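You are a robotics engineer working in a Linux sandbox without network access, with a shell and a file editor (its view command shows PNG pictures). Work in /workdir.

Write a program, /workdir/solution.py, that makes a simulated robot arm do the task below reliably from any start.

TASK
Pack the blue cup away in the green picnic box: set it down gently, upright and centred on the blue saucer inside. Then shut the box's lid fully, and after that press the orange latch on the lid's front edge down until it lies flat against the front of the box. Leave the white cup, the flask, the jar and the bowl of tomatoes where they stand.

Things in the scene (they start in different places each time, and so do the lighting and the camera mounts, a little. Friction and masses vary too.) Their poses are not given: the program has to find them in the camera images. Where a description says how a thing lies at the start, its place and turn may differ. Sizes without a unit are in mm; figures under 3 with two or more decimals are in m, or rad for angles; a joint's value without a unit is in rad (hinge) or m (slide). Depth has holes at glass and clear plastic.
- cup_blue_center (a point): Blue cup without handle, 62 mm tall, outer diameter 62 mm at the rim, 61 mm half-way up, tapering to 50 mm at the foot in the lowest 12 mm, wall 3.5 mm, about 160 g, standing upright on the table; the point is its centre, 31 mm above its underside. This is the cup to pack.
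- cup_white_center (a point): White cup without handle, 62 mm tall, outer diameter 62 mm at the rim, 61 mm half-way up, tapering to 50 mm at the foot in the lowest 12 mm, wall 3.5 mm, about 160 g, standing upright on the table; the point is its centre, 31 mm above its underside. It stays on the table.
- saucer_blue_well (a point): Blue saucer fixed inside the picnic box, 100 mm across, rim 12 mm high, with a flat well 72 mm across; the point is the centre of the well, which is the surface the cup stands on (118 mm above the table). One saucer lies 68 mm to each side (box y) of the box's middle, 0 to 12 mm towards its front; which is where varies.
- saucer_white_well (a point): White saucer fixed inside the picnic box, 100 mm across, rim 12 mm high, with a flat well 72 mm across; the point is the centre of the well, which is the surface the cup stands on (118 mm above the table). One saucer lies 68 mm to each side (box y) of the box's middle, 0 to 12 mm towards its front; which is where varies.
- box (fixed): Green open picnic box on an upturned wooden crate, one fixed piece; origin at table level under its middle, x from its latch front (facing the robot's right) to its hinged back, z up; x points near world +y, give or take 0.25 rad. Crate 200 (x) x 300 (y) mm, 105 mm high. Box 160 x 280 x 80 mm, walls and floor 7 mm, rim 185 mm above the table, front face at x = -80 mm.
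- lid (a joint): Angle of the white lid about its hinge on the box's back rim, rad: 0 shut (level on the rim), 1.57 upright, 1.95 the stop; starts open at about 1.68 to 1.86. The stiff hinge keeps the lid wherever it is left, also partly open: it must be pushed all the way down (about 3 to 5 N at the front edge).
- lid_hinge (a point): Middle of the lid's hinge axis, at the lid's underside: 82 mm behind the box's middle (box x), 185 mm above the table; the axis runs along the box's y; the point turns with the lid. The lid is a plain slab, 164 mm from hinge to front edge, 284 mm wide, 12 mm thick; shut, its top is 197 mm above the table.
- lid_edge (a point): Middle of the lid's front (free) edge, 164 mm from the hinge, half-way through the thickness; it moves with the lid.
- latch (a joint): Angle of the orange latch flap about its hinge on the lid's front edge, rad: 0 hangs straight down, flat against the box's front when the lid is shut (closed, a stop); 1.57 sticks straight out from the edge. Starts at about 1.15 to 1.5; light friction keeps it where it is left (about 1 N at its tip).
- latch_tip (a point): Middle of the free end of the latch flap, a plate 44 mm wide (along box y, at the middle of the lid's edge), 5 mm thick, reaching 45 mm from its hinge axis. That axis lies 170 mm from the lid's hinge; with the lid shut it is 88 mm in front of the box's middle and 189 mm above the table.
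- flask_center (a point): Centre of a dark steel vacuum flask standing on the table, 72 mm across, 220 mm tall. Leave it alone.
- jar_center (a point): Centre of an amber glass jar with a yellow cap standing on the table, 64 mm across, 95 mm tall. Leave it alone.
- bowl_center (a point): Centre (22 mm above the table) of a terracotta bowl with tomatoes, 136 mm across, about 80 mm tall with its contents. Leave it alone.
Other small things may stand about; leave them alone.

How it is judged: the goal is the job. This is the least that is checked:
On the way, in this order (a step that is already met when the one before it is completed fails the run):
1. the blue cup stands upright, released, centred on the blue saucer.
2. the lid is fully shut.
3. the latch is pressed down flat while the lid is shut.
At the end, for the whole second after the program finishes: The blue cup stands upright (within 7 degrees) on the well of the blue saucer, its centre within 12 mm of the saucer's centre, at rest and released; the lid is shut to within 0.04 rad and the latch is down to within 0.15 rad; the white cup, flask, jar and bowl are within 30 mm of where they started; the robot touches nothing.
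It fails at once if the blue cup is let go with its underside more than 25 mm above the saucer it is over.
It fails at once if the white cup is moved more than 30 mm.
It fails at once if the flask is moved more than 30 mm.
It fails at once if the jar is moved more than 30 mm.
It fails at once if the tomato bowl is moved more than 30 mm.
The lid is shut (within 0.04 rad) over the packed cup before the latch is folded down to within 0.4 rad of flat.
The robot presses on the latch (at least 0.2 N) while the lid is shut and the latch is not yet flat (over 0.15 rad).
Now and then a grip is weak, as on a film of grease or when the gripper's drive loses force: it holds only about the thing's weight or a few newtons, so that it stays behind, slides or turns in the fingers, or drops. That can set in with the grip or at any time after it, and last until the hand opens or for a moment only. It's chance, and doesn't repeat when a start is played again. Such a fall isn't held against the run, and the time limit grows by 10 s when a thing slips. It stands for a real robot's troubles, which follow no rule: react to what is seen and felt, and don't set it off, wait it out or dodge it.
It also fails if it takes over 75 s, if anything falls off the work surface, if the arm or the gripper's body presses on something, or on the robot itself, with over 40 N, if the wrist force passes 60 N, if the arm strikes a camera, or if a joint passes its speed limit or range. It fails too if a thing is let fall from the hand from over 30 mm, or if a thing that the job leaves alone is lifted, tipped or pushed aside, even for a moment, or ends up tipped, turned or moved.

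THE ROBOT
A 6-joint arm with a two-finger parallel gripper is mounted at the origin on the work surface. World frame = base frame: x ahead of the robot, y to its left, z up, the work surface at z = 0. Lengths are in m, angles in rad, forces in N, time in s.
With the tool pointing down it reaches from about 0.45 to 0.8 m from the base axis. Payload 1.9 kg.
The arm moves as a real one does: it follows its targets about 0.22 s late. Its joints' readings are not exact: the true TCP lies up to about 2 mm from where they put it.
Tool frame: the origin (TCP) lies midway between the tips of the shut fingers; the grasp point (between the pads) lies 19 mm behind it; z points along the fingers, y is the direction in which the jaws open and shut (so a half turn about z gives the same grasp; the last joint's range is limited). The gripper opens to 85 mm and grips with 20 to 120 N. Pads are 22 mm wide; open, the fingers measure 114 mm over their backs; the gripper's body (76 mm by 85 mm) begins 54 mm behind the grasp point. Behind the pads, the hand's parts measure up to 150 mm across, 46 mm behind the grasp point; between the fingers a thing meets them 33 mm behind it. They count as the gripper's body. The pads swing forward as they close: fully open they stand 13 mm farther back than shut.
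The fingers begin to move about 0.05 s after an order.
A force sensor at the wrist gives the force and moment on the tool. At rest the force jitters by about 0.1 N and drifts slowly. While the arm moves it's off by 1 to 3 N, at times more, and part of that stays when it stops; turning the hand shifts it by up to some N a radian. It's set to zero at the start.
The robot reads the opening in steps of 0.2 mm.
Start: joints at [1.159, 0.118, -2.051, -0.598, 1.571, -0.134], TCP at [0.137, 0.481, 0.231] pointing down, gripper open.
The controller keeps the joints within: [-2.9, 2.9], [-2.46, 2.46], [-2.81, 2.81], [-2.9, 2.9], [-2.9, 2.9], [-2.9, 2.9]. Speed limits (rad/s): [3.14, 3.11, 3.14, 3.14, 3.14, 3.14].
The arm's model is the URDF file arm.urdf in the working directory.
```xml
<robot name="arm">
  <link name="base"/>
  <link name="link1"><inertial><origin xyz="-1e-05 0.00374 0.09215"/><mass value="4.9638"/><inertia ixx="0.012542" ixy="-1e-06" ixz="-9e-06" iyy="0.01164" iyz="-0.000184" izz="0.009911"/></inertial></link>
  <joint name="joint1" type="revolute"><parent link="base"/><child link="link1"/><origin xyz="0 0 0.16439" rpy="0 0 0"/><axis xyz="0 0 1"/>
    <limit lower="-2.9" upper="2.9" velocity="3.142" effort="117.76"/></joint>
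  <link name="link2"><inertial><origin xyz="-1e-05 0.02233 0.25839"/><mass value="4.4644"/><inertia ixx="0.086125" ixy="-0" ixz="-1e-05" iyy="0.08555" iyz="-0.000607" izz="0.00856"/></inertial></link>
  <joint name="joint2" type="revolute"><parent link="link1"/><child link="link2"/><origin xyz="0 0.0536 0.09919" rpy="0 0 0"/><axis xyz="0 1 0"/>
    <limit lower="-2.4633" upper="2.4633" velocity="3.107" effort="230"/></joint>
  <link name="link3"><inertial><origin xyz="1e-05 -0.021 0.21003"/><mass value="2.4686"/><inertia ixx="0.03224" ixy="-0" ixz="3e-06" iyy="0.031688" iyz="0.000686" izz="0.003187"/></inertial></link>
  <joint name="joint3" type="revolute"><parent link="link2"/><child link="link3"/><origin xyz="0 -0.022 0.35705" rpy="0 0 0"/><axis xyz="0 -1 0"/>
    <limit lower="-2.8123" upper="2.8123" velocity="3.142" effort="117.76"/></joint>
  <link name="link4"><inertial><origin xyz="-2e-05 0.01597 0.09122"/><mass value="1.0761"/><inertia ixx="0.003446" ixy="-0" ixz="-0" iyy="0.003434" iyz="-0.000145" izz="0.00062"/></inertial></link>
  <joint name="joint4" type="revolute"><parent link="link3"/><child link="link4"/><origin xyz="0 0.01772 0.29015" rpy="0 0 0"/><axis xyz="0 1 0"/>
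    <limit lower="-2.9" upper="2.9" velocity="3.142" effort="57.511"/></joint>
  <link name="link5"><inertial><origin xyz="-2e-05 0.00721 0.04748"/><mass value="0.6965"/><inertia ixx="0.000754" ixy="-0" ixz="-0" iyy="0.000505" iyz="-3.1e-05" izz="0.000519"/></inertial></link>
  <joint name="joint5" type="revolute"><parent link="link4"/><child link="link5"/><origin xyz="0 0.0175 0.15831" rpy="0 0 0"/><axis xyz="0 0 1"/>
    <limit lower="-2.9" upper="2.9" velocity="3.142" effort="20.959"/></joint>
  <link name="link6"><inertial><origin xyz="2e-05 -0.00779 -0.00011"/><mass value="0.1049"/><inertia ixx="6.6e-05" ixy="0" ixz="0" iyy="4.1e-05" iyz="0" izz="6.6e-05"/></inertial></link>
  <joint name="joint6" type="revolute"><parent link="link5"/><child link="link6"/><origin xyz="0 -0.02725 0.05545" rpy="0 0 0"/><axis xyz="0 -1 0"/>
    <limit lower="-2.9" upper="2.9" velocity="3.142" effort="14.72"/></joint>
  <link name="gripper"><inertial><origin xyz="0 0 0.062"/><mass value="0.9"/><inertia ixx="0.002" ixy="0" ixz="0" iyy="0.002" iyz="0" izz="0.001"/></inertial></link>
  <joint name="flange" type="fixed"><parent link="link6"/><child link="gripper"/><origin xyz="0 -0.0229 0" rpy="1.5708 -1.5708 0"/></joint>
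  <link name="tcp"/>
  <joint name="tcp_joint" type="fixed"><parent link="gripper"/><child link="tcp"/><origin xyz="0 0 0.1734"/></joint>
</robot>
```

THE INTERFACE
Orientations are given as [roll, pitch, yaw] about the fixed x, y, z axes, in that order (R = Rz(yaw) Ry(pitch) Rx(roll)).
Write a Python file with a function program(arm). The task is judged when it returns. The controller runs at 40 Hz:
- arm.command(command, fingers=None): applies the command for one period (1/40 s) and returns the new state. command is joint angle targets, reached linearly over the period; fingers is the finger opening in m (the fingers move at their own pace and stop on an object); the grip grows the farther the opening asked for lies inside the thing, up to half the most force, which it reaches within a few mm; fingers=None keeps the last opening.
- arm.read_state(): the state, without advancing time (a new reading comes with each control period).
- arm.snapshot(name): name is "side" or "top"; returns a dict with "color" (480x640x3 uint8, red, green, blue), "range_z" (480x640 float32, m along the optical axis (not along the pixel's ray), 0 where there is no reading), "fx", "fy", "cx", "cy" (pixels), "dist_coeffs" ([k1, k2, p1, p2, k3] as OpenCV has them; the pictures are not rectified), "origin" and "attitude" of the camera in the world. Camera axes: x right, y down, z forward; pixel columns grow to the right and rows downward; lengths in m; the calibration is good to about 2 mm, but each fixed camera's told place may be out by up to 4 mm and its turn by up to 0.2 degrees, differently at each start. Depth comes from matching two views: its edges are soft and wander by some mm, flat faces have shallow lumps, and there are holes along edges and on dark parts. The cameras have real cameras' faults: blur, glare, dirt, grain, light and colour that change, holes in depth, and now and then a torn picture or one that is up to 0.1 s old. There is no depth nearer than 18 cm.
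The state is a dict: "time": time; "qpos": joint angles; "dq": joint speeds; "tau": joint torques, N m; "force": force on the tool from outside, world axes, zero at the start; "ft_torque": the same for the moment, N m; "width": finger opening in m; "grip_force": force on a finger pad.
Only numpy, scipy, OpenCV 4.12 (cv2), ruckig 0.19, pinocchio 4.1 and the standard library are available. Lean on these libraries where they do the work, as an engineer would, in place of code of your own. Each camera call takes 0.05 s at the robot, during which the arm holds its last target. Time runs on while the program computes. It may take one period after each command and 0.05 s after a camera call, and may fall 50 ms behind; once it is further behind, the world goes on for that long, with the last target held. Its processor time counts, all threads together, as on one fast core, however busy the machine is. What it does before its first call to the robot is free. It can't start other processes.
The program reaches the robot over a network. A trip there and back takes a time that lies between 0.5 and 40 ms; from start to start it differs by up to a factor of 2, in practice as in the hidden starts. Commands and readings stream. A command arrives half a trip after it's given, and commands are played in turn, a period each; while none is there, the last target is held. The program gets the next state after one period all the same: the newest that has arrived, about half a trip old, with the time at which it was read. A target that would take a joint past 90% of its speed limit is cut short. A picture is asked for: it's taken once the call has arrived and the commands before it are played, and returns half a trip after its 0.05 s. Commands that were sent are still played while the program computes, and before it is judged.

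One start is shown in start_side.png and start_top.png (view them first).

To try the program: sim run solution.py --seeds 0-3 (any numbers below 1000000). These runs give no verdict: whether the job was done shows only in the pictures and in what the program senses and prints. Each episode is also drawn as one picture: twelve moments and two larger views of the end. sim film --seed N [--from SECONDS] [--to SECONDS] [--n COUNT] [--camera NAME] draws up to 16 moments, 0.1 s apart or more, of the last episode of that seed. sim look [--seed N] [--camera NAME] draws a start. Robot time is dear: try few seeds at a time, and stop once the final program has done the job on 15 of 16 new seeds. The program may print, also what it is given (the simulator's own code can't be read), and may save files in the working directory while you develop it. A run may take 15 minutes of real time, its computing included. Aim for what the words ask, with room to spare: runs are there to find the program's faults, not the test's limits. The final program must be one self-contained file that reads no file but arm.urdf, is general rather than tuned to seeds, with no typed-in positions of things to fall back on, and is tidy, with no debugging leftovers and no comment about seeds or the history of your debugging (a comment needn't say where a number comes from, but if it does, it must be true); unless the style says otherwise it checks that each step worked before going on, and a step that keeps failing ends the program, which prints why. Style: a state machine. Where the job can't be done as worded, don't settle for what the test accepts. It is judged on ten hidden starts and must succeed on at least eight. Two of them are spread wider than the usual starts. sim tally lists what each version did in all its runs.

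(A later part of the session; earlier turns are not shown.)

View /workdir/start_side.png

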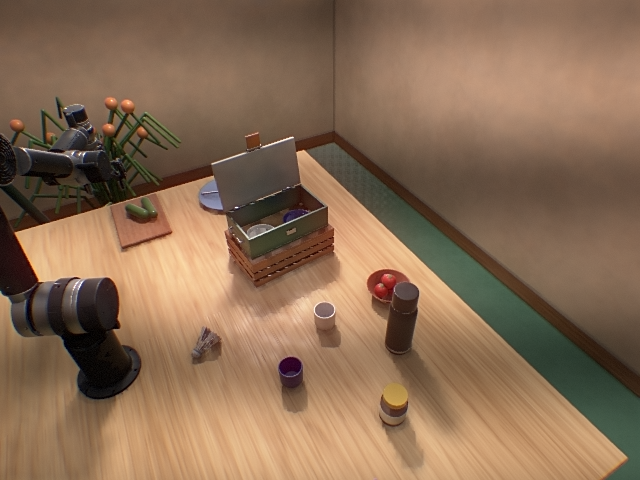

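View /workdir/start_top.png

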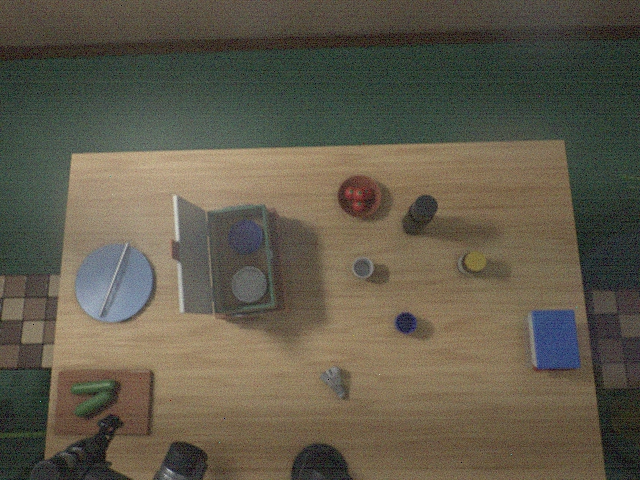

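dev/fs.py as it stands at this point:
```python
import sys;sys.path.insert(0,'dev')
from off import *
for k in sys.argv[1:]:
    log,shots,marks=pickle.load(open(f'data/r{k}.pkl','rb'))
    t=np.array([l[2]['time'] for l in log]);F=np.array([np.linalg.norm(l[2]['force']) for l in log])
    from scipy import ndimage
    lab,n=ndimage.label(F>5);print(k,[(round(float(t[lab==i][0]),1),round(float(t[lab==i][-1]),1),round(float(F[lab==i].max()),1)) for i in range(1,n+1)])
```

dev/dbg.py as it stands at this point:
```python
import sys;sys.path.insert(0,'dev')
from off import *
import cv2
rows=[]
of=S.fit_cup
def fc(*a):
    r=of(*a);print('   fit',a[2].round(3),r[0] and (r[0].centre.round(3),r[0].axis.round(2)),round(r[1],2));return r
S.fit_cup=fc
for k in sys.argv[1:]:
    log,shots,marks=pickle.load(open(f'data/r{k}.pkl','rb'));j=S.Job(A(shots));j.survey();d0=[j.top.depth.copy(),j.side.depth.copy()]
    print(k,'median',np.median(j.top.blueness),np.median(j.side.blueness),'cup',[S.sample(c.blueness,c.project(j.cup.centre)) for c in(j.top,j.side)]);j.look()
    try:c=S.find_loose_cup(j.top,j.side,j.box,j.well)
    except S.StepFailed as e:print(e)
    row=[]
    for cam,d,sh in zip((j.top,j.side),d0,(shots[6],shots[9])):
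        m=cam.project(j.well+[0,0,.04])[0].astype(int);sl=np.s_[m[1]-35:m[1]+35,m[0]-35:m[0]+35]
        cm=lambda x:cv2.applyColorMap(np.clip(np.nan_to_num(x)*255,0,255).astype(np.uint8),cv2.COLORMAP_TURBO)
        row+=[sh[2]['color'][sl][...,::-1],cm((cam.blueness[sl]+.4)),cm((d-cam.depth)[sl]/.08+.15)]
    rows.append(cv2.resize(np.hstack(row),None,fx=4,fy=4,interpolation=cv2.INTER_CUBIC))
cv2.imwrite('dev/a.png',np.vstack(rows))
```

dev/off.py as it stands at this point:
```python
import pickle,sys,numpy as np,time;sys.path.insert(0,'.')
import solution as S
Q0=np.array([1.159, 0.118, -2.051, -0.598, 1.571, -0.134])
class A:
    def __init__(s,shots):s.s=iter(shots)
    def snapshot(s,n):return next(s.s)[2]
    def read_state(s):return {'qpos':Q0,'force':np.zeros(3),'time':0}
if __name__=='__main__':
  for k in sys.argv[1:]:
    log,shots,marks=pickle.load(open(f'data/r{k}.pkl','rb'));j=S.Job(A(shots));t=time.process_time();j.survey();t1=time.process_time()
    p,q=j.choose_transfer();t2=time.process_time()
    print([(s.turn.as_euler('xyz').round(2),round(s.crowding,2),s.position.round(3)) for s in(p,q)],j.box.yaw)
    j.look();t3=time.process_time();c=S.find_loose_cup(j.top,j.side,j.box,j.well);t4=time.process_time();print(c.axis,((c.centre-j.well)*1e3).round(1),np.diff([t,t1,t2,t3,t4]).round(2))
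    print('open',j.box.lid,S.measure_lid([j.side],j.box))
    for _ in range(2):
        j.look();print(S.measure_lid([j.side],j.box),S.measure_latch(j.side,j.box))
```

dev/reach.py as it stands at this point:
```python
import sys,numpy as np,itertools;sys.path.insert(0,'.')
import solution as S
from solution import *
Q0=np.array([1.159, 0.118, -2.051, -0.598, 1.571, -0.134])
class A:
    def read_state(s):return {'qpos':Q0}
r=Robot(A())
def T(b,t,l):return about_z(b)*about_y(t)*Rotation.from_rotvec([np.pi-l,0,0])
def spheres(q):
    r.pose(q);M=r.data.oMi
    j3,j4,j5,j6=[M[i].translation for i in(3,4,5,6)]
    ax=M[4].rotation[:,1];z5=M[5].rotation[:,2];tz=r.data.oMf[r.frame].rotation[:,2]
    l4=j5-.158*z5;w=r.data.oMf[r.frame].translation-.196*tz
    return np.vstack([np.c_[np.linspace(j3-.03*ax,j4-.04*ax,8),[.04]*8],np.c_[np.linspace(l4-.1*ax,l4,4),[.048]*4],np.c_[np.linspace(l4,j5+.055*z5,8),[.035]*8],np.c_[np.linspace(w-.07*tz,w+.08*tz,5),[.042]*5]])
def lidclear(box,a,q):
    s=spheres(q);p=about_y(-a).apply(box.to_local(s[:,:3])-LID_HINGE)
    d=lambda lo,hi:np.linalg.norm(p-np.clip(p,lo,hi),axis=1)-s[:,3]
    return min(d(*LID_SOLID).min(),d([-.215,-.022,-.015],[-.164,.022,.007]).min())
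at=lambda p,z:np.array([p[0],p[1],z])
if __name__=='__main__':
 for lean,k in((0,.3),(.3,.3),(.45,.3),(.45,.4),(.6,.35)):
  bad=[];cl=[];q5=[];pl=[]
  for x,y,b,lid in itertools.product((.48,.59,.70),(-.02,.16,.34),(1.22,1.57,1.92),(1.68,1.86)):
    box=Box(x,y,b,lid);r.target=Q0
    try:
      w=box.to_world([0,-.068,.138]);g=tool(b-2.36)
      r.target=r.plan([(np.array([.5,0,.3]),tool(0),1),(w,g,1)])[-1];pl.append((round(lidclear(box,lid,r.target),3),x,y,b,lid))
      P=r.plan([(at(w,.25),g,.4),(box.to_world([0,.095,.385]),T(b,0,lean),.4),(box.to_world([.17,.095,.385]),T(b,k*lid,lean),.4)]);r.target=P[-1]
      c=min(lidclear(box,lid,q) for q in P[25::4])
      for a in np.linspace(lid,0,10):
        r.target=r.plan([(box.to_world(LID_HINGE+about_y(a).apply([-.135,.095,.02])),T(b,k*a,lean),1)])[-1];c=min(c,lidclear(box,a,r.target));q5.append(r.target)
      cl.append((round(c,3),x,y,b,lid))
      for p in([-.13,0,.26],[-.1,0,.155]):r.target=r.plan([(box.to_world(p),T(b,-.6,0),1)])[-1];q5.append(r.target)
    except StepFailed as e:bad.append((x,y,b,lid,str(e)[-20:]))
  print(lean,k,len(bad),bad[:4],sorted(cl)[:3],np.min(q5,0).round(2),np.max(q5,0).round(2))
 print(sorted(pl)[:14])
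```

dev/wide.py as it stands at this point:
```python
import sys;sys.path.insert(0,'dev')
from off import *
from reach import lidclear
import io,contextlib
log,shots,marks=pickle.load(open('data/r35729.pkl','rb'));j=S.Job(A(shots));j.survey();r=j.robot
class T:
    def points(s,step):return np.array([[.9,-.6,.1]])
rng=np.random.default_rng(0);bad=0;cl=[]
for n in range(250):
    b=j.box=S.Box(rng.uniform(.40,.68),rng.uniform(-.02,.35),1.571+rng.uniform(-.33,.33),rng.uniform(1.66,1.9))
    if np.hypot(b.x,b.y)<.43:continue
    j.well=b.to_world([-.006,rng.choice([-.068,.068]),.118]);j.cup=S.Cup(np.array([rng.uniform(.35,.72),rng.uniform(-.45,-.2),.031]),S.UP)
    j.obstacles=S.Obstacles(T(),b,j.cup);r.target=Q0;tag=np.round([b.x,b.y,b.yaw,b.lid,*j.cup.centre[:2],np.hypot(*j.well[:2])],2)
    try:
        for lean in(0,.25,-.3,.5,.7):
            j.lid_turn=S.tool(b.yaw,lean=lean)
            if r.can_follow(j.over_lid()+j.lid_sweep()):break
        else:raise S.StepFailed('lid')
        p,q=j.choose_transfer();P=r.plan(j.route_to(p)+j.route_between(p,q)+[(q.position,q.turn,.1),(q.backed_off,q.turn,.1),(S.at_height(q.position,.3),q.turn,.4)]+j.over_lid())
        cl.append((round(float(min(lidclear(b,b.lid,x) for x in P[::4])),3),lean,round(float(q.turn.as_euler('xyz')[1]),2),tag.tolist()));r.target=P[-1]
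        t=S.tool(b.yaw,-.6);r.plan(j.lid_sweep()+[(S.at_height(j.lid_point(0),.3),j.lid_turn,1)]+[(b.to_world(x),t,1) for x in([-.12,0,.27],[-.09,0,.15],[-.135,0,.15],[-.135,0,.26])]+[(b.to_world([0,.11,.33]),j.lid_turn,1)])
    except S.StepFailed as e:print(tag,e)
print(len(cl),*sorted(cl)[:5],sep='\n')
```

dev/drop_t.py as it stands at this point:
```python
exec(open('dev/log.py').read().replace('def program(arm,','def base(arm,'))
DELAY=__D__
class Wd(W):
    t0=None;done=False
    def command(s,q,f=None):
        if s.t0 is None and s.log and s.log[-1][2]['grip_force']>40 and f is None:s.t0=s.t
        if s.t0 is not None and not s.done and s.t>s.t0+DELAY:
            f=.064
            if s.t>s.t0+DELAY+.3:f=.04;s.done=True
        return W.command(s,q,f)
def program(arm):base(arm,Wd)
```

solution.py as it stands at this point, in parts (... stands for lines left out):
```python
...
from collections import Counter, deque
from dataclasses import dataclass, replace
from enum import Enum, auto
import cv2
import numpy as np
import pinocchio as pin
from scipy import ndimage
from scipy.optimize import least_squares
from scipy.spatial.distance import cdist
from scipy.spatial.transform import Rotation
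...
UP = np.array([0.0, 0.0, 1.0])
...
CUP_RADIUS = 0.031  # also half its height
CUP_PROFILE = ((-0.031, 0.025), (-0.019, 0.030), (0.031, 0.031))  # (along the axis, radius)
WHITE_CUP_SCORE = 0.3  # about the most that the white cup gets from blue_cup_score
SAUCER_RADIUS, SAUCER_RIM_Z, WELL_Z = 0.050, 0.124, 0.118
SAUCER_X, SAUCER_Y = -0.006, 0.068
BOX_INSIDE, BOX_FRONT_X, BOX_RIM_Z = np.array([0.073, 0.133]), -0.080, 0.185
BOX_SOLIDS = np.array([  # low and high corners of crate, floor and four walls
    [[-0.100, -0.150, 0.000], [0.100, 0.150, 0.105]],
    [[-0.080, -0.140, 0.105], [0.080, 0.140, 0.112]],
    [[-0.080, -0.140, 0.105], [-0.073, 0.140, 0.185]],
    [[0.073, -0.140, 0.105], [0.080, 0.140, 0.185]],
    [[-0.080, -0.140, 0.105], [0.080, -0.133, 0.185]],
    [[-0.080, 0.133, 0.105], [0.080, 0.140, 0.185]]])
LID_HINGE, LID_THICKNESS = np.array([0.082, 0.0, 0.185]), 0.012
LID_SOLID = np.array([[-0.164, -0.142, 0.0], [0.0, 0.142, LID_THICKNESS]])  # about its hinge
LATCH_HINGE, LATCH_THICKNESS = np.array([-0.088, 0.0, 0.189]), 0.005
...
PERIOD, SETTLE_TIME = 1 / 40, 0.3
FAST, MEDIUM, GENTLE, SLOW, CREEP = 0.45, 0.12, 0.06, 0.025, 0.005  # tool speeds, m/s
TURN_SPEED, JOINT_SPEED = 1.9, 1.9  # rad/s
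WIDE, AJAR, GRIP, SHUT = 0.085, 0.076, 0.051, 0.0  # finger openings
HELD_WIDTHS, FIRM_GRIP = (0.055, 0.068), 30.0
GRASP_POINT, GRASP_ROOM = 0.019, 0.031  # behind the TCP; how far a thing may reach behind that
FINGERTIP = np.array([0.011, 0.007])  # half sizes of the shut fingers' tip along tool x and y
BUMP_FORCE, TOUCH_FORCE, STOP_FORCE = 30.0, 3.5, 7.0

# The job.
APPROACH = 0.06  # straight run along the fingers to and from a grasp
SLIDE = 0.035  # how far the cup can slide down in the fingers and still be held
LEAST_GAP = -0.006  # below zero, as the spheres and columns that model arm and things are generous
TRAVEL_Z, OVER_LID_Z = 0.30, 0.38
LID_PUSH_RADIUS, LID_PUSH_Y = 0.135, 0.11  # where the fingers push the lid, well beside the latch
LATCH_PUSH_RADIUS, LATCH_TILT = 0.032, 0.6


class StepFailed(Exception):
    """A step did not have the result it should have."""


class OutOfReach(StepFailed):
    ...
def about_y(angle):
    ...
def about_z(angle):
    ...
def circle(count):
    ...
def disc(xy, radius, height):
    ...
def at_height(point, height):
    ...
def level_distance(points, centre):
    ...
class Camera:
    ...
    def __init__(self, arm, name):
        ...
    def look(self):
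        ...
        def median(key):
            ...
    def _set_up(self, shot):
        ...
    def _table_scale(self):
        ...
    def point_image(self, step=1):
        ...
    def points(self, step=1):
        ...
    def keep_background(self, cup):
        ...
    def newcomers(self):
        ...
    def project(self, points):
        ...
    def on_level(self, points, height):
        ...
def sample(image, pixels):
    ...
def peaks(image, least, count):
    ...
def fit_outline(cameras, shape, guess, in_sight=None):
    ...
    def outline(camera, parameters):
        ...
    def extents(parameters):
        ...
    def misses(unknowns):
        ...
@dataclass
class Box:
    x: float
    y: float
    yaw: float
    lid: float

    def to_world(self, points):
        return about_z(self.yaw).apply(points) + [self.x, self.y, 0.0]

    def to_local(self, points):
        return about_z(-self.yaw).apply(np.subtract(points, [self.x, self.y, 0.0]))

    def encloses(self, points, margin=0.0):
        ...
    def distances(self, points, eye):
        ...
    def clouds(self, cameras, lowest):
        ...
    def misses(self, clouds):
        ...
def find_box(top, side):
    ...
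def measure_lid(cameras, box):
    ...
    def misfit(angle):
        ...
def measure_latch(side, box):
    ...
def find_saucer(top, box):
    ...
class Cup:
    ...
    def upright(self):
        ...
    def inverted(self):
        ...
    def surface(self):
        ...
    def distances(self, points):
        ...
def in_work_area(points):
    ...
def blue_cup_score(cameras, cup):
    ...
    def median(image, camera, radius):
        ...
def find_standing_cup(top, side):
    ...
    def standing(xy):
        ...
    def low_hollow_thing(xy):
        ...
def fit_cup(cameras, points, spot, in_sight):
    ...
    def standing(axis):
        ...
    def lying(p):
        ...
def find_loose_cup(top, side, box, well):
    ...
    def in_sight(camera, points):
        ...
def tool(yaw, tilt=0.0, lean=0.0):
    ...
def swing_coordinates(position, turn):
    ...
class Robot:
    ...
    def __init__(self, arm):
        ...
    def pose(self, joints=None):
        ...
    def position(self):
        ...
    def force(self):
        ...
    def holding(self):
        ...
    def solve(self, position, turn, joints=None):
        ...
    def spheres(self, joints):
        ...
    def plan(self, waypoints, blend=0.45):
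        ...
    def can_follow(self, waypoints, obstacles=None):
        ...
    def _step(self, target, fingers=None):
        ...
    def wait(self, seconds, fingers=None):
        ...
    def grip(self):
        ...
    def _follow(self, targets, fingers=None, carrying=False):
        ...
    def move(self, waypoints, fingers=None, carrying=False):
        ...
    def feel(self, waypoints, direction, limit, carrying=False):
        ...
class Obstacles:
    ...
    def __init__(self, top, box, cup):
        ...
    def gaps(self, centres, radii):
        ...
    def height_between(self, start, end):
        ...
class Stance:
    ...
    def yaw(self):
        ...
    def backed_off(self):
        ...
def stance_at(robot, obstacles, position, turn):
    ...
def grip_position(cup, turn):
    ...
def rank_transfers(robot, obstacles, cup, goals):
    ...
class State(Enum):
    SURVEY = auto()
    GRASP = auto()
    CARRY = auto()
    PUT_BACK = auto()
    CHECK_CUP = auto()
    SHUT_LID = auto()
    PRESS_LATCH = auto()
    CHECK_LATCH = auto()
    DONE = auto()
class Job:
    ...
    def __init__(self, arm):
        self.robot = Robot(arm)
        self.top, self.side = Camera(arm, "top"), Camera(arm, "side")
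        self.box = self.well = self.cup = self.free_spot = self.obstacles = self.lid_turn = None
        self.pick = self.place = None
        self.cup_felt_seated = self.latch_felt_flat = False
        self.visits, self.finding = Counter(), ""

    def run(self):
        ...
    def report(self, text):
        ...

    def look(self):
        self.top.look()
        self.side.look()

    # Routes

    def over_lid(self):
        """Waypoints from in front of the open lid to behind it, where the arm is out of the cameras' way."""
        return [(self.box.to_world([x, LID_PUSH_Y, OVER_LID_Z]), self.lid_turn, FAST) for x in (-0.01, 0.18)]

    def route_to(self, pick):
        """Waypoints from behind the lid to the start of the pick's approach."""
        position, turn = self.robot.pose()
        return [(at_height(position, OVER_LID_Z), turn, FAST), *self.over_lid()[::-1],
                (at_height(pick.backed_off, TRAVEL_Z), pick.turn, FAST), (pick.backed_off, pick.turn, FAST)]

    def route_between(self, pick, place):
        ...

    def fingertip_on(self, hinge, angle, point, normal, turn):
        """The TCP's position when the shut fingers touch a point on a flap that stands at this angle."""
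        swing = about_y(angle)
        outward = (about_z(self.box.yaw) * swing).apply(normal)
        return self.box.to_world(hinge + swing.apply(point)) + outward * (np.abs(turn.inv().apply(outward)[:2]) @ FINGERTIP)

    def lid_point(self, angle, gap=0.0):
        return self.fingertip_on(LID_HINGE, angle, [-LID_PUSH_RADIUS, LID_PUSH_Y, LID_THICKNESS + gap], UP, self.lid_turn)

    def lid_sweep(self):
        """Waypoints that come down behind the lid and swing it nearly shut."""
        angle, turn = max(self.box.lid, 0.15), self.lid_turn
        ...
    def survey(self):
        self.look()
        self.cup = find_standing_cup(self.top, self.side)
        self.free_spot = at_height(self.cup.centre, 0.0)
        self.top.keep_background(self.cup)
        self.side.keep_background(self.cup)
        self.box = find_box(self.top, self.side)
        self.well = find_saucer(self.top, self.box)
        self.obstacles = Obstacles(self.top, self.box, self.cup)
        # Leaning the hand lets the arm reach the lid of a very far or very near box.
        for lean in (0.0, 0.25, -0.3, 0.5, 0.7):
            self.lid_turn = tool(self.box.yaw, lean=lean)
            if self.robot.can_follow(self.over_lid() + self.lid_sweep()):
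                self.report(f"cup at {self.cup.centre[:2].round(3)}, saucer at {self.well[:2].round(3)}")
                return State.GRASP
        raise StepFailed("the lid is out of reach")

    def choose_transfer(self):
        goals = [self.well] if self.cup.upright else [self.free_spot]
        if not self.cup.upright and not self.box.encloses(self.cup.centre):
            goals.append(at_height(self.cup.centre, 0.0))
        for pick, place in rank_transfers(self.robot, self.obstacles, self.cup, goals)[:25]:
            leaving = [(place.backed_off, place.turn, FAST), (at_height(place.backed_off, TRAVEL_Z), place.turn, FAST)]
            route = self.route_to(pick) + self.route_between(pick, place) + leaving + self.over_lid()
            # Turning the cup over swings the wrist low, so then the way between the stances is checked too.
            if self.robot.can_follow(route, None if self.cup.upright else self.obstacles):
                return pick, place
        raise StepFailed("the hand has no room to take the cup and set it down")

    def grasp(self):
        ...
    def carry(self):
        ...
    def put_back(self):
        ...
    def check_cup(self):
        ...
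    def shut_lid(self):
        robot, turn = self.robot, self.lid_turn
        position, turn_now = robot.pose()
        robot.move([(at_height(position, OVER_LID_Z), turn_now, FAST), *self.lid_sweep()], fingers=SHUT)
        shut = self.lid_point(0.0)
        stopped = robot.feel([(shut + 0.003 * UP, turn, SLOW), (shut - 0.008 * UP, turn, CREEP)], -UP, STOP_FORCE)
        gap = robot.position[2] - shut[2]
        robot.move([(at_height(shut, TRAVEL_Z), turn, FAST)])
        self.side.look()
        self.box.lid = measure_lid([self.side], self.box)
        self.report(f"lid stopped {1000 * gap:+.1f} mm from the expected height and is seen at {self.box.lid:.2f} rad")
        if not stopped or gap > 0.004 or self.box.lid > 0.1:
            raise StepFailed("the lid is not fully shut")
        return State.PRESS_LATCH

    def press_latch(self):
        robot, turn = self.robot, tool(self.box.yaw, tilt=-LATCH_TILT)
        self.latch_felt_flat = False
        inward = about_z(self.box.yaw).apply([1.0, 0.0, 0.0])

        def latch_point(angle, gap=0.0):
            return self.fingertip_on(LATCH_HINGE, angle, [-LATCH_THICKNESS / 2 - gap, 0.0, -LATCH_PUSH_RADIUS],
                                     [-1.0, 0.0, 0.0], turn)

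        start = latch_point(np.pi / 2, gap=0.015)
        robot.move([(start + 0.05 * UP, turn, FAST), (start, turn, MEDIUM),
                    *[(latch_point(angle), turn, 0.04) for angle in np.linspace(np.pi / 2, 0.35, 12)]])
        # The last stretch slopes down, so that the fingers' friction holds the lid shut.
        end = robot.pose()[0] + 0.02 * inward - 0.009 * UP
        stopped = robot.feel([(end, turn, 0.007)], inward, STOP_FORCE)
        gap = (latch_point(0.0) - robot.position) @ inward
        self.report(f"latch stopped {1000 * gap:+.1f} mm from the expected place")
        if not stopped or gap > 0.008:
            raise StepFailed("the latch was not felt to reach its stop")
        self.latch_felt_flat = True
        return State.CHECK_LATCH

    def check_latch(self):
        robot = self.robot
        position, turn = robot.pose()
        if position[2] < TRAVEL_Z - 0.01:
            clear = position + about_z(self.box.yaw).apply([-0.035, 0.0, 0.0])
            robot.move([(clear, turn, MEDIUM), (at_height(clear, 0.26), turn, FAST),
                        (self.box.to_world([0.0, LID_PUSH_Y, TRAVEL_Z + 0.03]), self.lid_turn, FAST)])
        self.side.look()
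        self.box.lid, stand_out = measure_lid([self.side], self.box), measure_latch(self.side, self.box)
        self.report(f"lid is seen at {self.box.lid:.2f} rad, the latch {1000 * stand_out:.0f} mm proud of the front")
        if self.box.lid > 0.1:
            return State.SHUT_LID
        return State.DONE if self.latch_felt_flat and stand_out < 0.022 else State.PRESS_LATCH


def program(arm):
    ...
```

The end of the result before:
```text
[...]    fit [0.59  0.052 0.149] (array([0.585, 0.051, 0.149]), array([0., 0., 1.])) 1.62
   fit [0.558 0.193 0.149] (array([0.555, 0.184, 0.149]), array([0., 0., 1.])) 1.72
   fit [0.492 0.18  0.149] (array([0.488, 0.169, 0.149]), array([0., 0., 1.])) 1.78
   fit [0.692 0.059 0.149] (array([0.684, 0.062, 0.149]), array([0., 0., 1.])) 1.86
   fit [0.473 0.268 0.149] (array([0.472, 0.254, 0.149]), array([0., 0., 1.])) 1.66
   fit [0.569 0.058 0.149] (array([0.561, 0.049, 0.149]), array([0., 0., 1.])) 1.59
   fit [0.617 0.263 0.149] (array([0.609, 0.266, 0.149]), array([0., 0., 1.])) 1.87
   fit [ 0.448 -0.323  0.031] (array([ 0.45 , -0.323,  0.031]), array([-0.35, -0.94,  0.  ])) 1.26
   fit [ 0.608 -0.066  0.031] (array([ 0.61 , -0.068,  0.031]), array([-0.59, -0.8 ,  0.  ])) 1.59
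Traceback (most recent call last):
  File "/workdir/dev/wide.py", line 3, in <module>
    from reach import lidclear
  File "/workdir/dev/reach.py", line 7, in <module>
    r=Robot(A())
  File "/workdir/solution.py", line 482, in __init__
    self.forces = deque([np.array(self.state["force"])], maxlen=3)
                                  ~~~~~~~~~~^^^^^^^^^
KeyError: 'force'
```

```bash
cd /workdir; sed -i "s/return {'qpos':Q0}/return {'qpos':Q0,'force':np.zeros(3)}/" dev/reach.py; OMP_NUM_THREADS=1 python3 dev/wide.py
```

```text
  0.0 s  cup at [ 0.455 -0.222], saucer at [0.554 0.182]
[ 0.4   0.27  1.25  1.81  0.57 -0.42  0.52] the arm cannot reach [0.37  0.178 0.177]
[ 0.41  0.22  1.25  1.67  0.36 -0.31  0.42] the arm cannot reach [0.385 0.137 0.15 ]
242
(0.007, 0, 0.0, [0.44, 0.02, 1.88, 1.82, 0.62, -0.31, 0.51])
(0.008, 0, 0.0, [0.54, 0.05, 1.85, 1.71, 0.56, -0.3, 0.61])
(0.009, 0, 0.0, [0.64, 0.08, 1.86, 1.69, 0.63, -0.44, 0.71])
(0.019, 0, -0.25, [0.51, 0.17, 1.67, 1.74, 0.69, -0.45, 0.6])
(0.021, 0, 0.0, [0.52, 0.09, 1.89, 1.75, 0.59, -0.27, 0.6])
```

```bash
cd /workdir; python3 - <<'E'
exec(open('dev/ed.py').read())
rep("LATCH_PUSH_RADIUS, LATCH_TILT = 0.032, 0.6","LATCH_PUSH_RADIUS = 0.032\n# Hand attitudes in order of preference; the later ones are for a very far or very near box.\nLID_LEANS = (0.0, 0.25, -0.3, 0.5, 0.7)\nLATCH_TILTS_AND_LEANS = ((-0.6, 0.0), (-0.45, -0.35), (-0.45, 0.35))")
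between("    def lid_point","    # States",'''    def lid_point(self, turn, angle, gap=0.0):
        return self.fingertip_on(LID_HINGE, angle, [-LID_PUSH_RADIUS, LID_PUSH_Y, LID_THICKNESS + gap], UP, turn)

    def lid_sweep(self, turn):
        """Waypoints that come down behind the lid and swing it nearly shut."""
        angle = max(self.box.lid, 0.15)
        start = self.lid_point(turn, angle, gap=0.04)
        return [(at_height(start, OVER_LID_Z), turn, FAST), (start, turn, FAST),
                (self.lid_point(turn, angle, gap=0.018), turn, MEDIUM),
                *[(self.lid_point(turn, on_way), turn, 0.09) for on_way in np.linspace(angle - 0.08, 0.07, 20)]]

    def latch_point(self, turn, angle, gap=0.0):
        return self.fingertip_on(LATCH_HINGE, angle, [-LATCH_THICKNESS / 2 - gap, 0.0, -LATCH_PUSH_RADIUS],
                                 [-1.0, 0.0, 0.0], turn)

    def latch_sweep(self, turn):
        """Waypoints that come down on the latch and fold it nearly flat."""
        start = self.latch_point(turn, np.pi / 2, gap=0.015)
        return [(start + 0.05 * UP, turn, FAST), (start, turn, MEDIUM),
                *[(self.latch_point(turn, angle), turn, 0.04) for angle in np.linspace(np.pi / 2, 0.35, 12)]]

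    def latch_press(self, turn):
        """The last stretch, which slopes down so that the fingers' friction holds the lid shut."""
        return [(self.latch_point(turn, 0.35) + 0.022 * self.box.inward - 0.009 * UP, turn, 0.007)]

    def first_in_reach(self, turns, routes, name):
        for turn in turns:
            if self.robot.can_follow([waypoint for route in routes for waypoint in route(turn)]):
                return turn
        raise StepFailed(f"the {name} is out of reach")

''')
rep('''    def to_world(self''','''    @property
    def inward(self):
        """The direction from the latch to the hinge."""
        return about_z(self.yaw).apply([1.0, 0.0, 0.0])

    def to_world(self''')
rep("def over_lid(self):","def over_lid(self, turn):")
rep("OVER_LID_Z]), self.lid_turn, FAST) for x","OVER_LID_Z]), turn, FAST) for x")
between("        # Leaning the hand lets","    def choose_transfer",'''        self.lid_turn = self.first_in_reach([tool(self.box.yaw, 0.0, lean) for lean in LID_LEANS],
                                            (self.over_lid, self.lid_sweep), "lid")
        self.latch_turn = self.first_in_reach([tool(self.box.yaw, *angles) for angles in LATCH_TILTS_AND_LEANS],
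                                              (self.latch_sweep, self.latch_press), "latch")
        self.report(f"cup at {self.cup.centre[:2].round(3)}, saucer at {self.well[:2].round(3)}")
        return State.GRASP

''')
s=s.replace("self.over_lid()","self.over_lid(self.lid_turn)").replace("self.lid_sweep()","self.lid_sweep(turn)")
rep("self.lid_point(0.0)","self.lid_point(turn, 0.0)")
rep("self.obstacles = self.lid_turn = None\n        self.pick = self.place = None","self.obstacles = None\n        self.pick = self.place = self.lid_turn = self.latch_turn = None")
between("        robot, turn = self.robot, tool(self.box.yaw, tilt","        self.report(f\"latch stopped",'''        robot, turn = self.robot, self.latch_turn
        self.latch_felt_flat = False
        robot.move(self.latch_sweep(turn))
        stopped = robot.feel(self.latch_press(turn), self.box.inward, STOP_FORCE)
        gap = (self.latch_point(turn, 0.0) - robot.position) @ self.box.inward
''')
rep("position + about_z(self.box.yaw).apply([-0.035, 0.0, 0.0])","position - 0.035 * self.box.inward")
save()
s=open('dev/wide.py').read()
a=s.index("        for lean in");b=s.index("        p,q=")
s=s[:a]+'''        j.lid_turn=j.first_in_reach([S.tool(b.yaw,0,l) for l in S.LID_LEANS],(j.over_lid,j.lid_sweep),'lid');lean=0
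        t=j.first_in_reach([S.tool(b.yaw,*l) for l in S.LATCH_TILTS_AND_LEANS],(j.latch_sweep,j.latch_press),'latch')
'''+s[b:]
s=s.replace("j.over_lid()","j.over_lid(j.lid_turn)")
a=s.index("        t=S.tool(b.yaw,-.6)");b=s.index("    except")
s=s[:a]+'''        e=j.latch_point(t,0)-.04*b.inward
        r.plan(j.lid_sweep(j.lid_turn)+[(j.lid_point(j.lid_turn,0,-.008),j.lid_turn,1),(S.at_height(j.lid_point(j.lid_turn,0),.3),j.lid_turn,1)]+j.latch_sweep(t)+j.latch_press(t)+[(e,t,1),(S.at_height(e,.26),t,1),(b.to_world([0,.11,.33]),j.lid_turn,1)])
'''+s[b:]
open('dev/wide.py','w').write(s)
E
OMP_NUM_THREADS=1 python3 dev/wide.py
cat > dev/drop_t.py <<'E'
exec(open('dev/log.py').read().replace('def program(arm,','def base(arm,'))
DIST=__D__
J=[];oi=S.Job.__init__
def ni(s,a):oi(s,a);J.append(s)
S.Job.__init__=ni
class Wd(W):
    t0=None;done=False
    def command(s,q,f=None):
        j=J[0]
        if s.t0 is None and s.log and s.log[-1][2]['grip_force']>40 and f is None and S.level_distance(j.robot.position,j.well)<DIST:s.t0=s.t
        if s.t0 is not None and not s.done:
            f=.064
            if s.t>s.t0+.25:f=.051;s.done=True
        return W.command(s,q,f)
def program(arm):base(arm,Wd)
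E
for a in "0.20 12" "0.15 13" "0.12 14" "0.08 15" "0.004 11"; do set -- $a; sed "s/__D__/$1/" dev/drop_t.py > dev/drop_$1.py; (sim run dev/drop_$1.py --seeds $2 > dev/out_$2.txt 2>&1) ; cat dev/out_$2.txt; done
```

```text
  0.0 s  cup at [ 0.455 -0.222], saucer at [0.554 0.182]
[ 0.41  0.22  1.25  1.67  0.36 -0.31  0.42] the arm cannot reach [0.383 0.129 0.154]
242
(0.007, 0, 0.0, [0.44, 0.02, 1.88, 1.82, 0.62, -0.31, 0.51])
(0.008, 0, 0.0, [0.54, 0.05, 1.85, 1.71, 0.56, -0.3, 0.61])
(0.009, 0, 0.0, [0.64, 0.08, 1.86, 1.69, 0.63, -0.44, 0.71])
(0.019, 0, -0.25, [0.51, 0.17, 1.67, 1.74, 0.69, -0.45, 0.6])
(0.021, 0, 0.0, [0.52, 0.09, 1.89, 1.75, 0.59, -0.27, 0.6])
seed 12: ran (58.17 s, 1.52 s of it while the program computed)
  peaks (forces smoothed over 0.04 s; joint_speed as a share of its limit): {'wrist_N': 25.11, 'joint_speed': 0.61}
  printed:
      0.0 s  cup at [ 0.514 -0.171], saucer at [0.545 0.098]
      9.0 s  CARRY failed: the cup slipped from the fingers
     12.0 s  cup is on its side, 303.6 mm from the saucer's centre
     24.4 s  cup let go +5.4 mm from the expected height
     27.9 s  cup is upright, 267.2 mm from the saucer's centre
     39.6 s  cup let go +0.3 mm from the expected height
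     42.8 s  cup is upright, 2.2 mm from the saucer's centre
     50.1 s  lid stopped +0.0 mm from the expected height and is seen at 0.01 rad
     54.9 s  latch stopped +1.5 mm from the expected place
     56.6 s  lid is seen at 0.00 rad, the latch 12 mm proud of the front
     56.6 s  done: the cup is packed, the lid shut and the latch down
    log 36722 end 56.6
seed 12 drawn, picture: /workdir/pics/film_51_12.png
1 run
seed 13: ran (18.36 s, 1.98 s of it while the program computed)
  peaks (forces smoothed over 0.04 s; joint_speed as a share of its limit): {'wrist_N': 7.5, 'joint_speed': 0.6}
  printed:
      0.0 s  cup at [ 0.418 -0.436], saucer at [0.523 0.176]
     10.6 s  CARRY failed: the cup slipped from the fingers
     13.7 s  cup is on its side, 80.1 mm from the saucer's centre
     13.7 s  GRASP failed: the hand has no room to take the cup and set it down
     13.7 s  cup is on its side, 80.6 mm from the saucer's centre
     13.7 s  GRASP failed: the hand has no room to take the cup and set it down
     13.7 s  cup is on its side, 80.7 mm from the saucer's centre
     13.7 s  GRASP failed: the hand has no room to take the cup and set it down
     13.7 s  cup is on its side, 80.2 mm from the saucer's centre
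     13.7 s  GRASP failed: the hand has no room to take the cup and set it down
     13.7 s  cup is on its side, 80.2 mm from the saucer's centre
     13.7 s  GRASP failed: the hand has no room to take the cup and set it down
     13.7 s  cup is on its side, 80.3 mm from the saucer's centre
     13.7 s  giving up after 6 tries of GRASP; the last finding: cup is on its side, 80.3 mm from the saucer's centre
    log 38090 end 13.7
seed 13 drawn, picture: /workdir/pics/film_52_13.png
1 run
seed 14: ran (72.72 s, 1.95 s of it while the program computed)
  peaks (forces smoothed over 0.04 s; joint_speed as a share of its limit): {'wrist_N': 16.9, 'joint_speed': 0.6}
  printed:
      0.0 s  cup at [ 0.522 -0.141], saucer at [0.519 0.178]
      9.2 s  CARRY failed: the cup slipped from the fingers
     12.2 s  cup is upside down, 18.4 mm from the saucer's centre
     24.4 s  cup let go +1.8 mm from the expected height
     27.5 s  cup is on its side, 319.3 mm from the saucer's centre
     39.5 s  cup let go +1.3 mm from the expected height
     42.5 s  cup is upright, 318.2 mm from the saucer's centre
     54.2 s  cup let go +0.4 mm from the expected height
     57.3 s  cup is upright, 3.3 mm from the saucer's centre
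     64.6 s  lid stopped +0.3 mm from the expected height and is seen at 0.00 rad
     69.5 s  latch stopped +1.7 mm from the expected place
     71.2 s  lid is seen at 0.00 rad, the latch 13 mm proud of the front
     71.2 s  done: the cup is packed, the lid shut and the latch down
    log 37803 end 71.2
seed 14 drawn, picture: /workdir/pics/film_53_14.png
1 run
seed 15: ran (59.33 s, 1.32 s of it while the program computed)
  peaks (forces smoothed over 0.04 s; joint_speed as a share of its limit): {'wrist_N': 30.67, 'joint_speed': 0.6}
  printed:
      0.0 s  cup at [ 0.552 -0.314], saucer at [0.599 0.144]
      9.9 s  CARRY failed: the cup slipped from the fingers
     12.9 s  cup is on its side, 20.0 mm from the saucer's centre
     24.8 s  cup let go -4.1 mm from the expected height
     28.3 s  cup is upright, 460.6 mm from the saucer's centre
     34.9 s  poor grip: 60 mm at 25 N
     41.8 s  cup let go +3.3 mm from the expected height
     44.2 s  cup is upright, 1.6 mm from the saucer's centre
     51.3 s  lid stopped +0.2 mm from the expected height and is seen at 0.00 rad
     56.1 s  latch stopped +0.9 mm from the expected place
     57.9 s  lid is seen at 0.00 rad, the latch 13 mm proud of the front
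     57.9 s  done: the cup is packed, the lid shut and the latch down
    log 35290 end 57.9
seed 15 drawn, picture: /workdir/pics/film_54_15.png
1 run
seed 11: ran (40.62 s, 1.04 s of it while the program computed)
  peaks (forces smoothed over 0.04 s; joint_speed as a share of its limit): {'wrist_N': 20.26, 'joint_speed': 0.6}
  printed:
      0.0 s  cup at [ 0.546 -0.082], saucer at [0.57  0.233]
      9.8 s  CARRY failed: the cup slipped from the fingers
     12.8 s  cup is upright, 9.4 mm from the saucer's centre
     22.8 s  cup let go +0.7 mm from the expected height
     25.2 s  cup is upright, 3.9 mm from the saucer's centre
     32.3 s  lid stopped +0.3 mm from the expected height and is seen at 0.00 rad
     37.4 s  latch stopped -0.8 mm from the expected place
     39.2 s  lid is seen at 0.00 rad, the latch 12 mm proud of the front
     39.2 s  done: the cup is packed, the lid shut and the latch down
    log 35463 end 39.2
seed 11 drawn, picture: /workdir/pics/film_55_11.png
1 run
```

View /workdir/pics/film_52_13.png

View /workdir/pics/film_53_14.png

```bash
cd /workdir; python3 dev/fs.py 36722 37803 35290 35463; python3 dev/dbg.py 38090 35290 37803; cat > dev/g13.py <<'E'
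import sys;sys.path.insert(0,'dev')
from off import *
log,shots,marks=pickle.load(open(f'data/r38090.pkl','rb'));j=S.Job(A(shots));j.survey();r=j.robot;j.look();c=S.find_loose_cup(j.top,j.side,j.box,j.well)
print(j.box.to_local(c.centre),S.about_z(-j.box.yaw).apply(c.axis))
for t in(.785,.55,.3,0):
    turn=S.tool(np.arctan2(-c.axis[1],-c.axis[0]),-t);p=S.grip_position(c,turn)
    try:q=r.solve(p,turn);print(t,(j.obstacles.gaps(*r.spheres(q))*1e3).round().astype(int))
    except S.OutOfReach as e:print(t,e)
E
python3 dev/g13.py
```

View /workdir/dev/a.png

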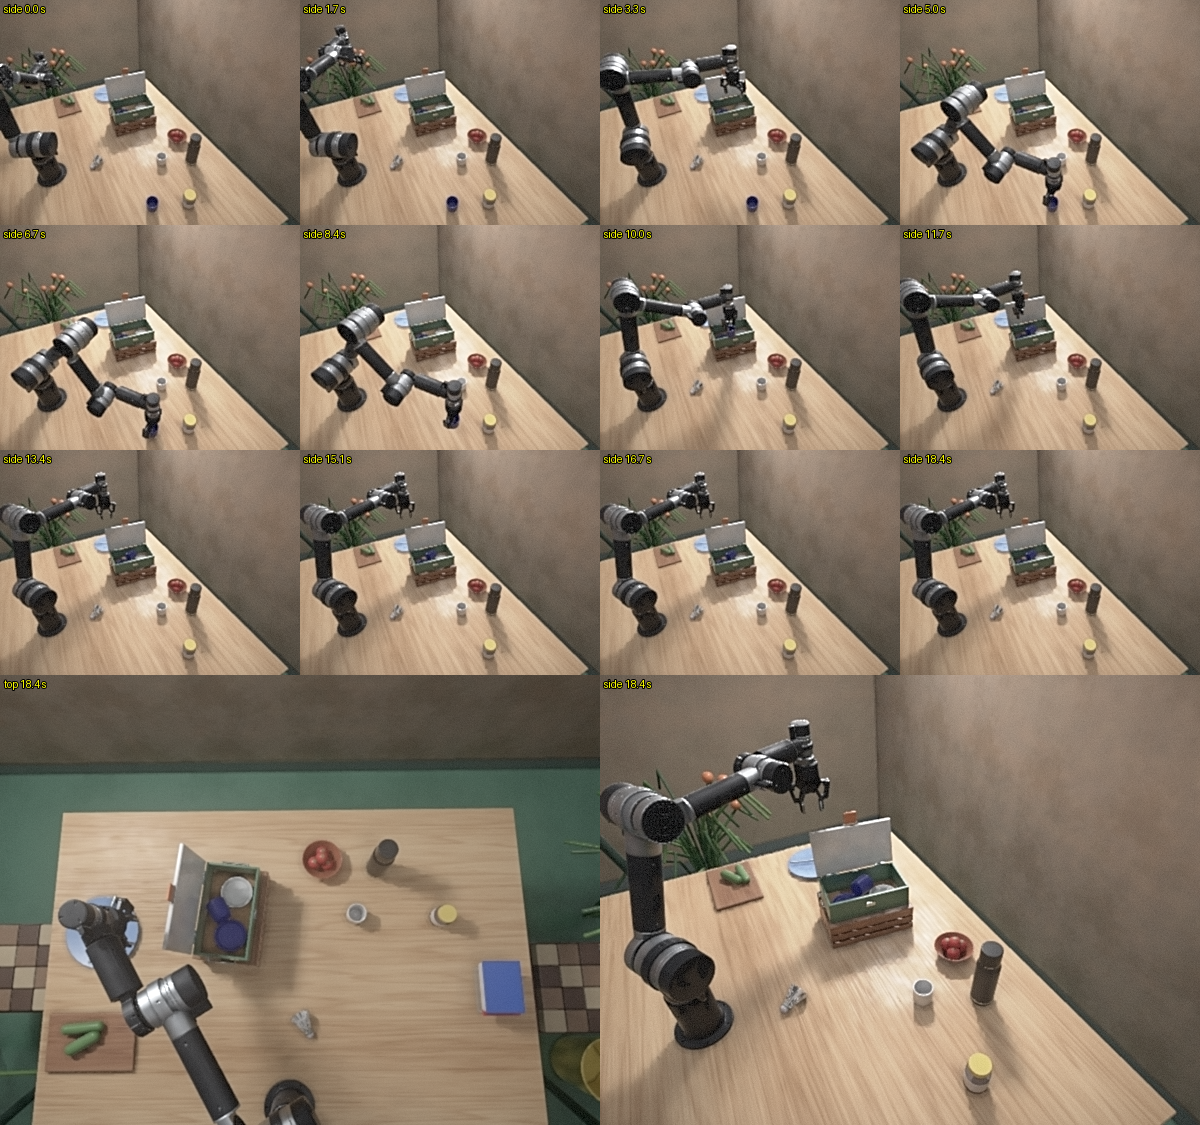

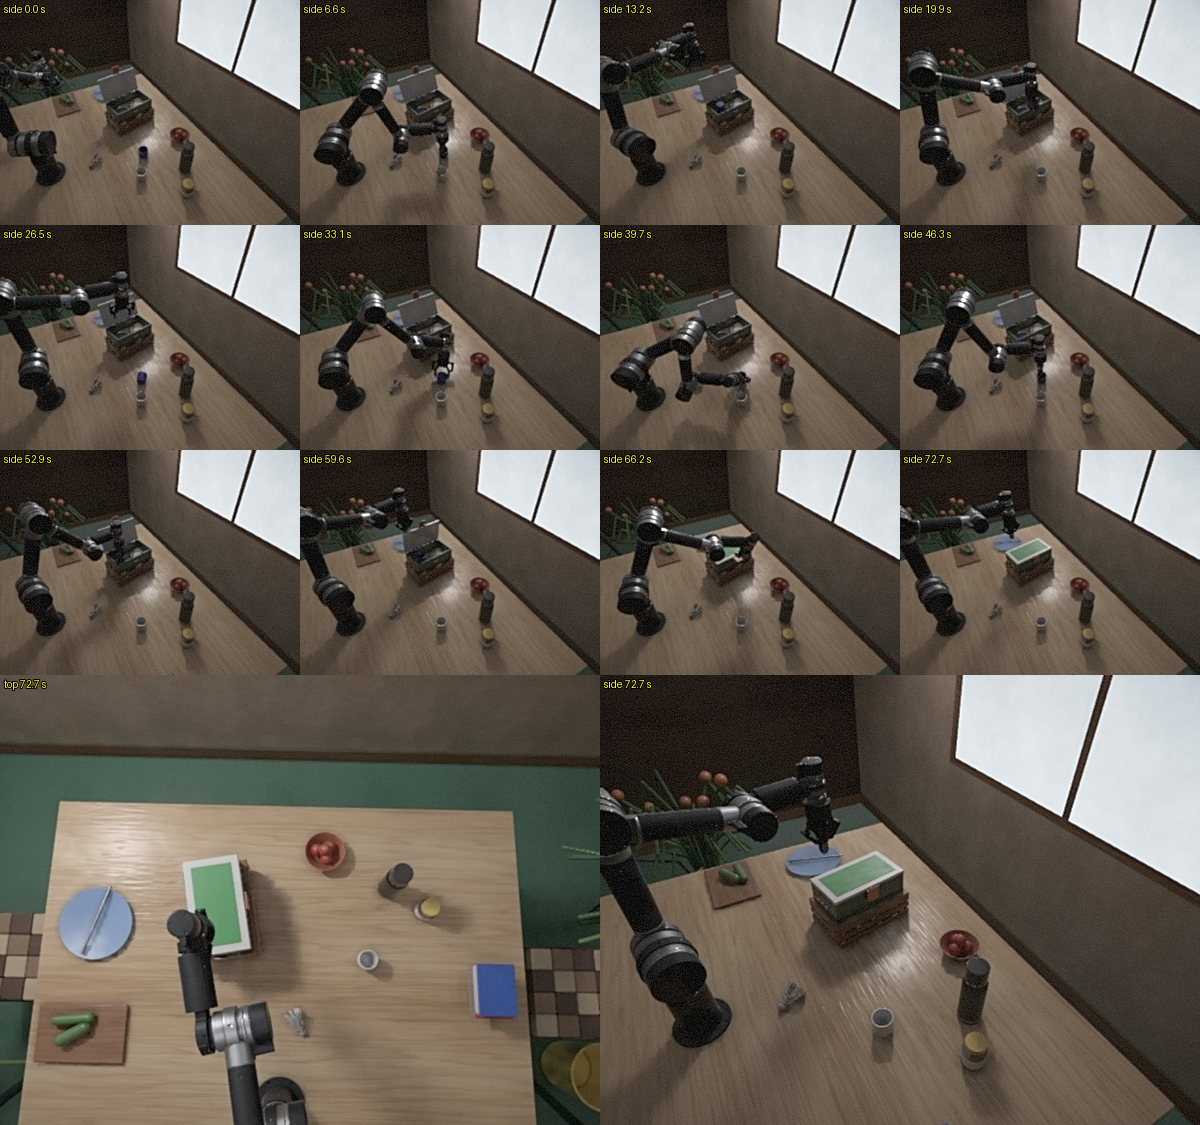

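```text
36722 [(6.6, 6.6, 9.7), (7.3, 7.3, 7.4), (18.1, 18.8, 20.6), (23.6, 24.0, 12.3), (33.8, 33.8, 7.4), (34.5, 34.5, 6.3), (39.0, 39.3, 6.4), (44.5, 44.5, 5.1), (44.6, 44.6, 5.1), (44.6, 44.6, 5.0), (48.7, 49.4, 25.7), (54.5, 55.3, 18.1)]
37803 [(6.5, 6.6, 7.4), (7.2, 7.2, 5.1), (18.1, 18.1, 8.3), (33.3, 34.0, 11.4), (34.3, 34.3, 5.1), (38.8, 39.1, 7.5), (48.2, 48.3, 6.5), (53.5, 53.9, 6.6), (58.9, 58.9, 7.5), (63.2, 63.9, 17.0), (69.0, 69.8, 14.1)]
35290 [(6.8, 7.6, 8.3), (17.2, 18.7, 31.3), (24.1, 24.5, 6.5), (35.9, 36.0, 9.4), (36.6, 36.6, 7.0), (41.2, 41.5, 6.7), (49.9, 50.5, 20.6), (55.7, 56.5, 18.1)]
35463 [(6.5, 6.5, 9.2), (17.8, 18.5, 11.7), (22.1, 22.5, 7.0), (26.8, 26.8, 5.3), (30.9, 31.6, 19.2), (37.0, 37.8, 20.6)]
  0.0 s  cup at [ 0.418 -0.436], saucer at [0.523 0.176]
38090 median -0.10318358 -0.14227068 cup [array([0.18299827], dtype=float32), array([0.3306174], dtype=float32)]
   fit [0.594 0.204 0.149] (array([0.596, 0.208, 0.149]), array([0.88, 0.48, 0.  ])) 1.38
  0.0 s  cup at [ 0.552 -0.314], saucer at [0.599 0.144]
35290 median -0.13010067 -0.19553575 cup [array([0.25631166], dtype=float32), array([0.2786668], dtype=float32)]
   fit [0.609 0.16  0.149] (array([0.61 , 0.161, 0.149]), array([0.34, 0.94, 0.  ])) 1.4
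  0.0 s  cup at [ 0.522 -0.141], saucer at [0.519 0.178]
37803 median -0.106100336 -0.1527412 cup [array([0.21050794], dtype=float32), array([0.18810369], dtype=float32)]
   fit [0.515 0.195 0.149] (array([0.522, 0.196, 0.149]), array([-0., -0., -1.])) 1.49
  0.0 s  cup at [ 0.418 -0.436], saucer at [0.523 0.176]
[0.02799486 0.00053169 0.149     ] [ 0.57917961 -0.81519996  0.        ]
0.785 the arm cannot reach [0.599 0.21  0.137]
0.55 the arm cannot reach [0.602 0.211 0.136]
0.3 the arm cannot reach [0.605 0.213 0.134]
0 the arm cannot reach [0.609 0.215 0.13 ]
```

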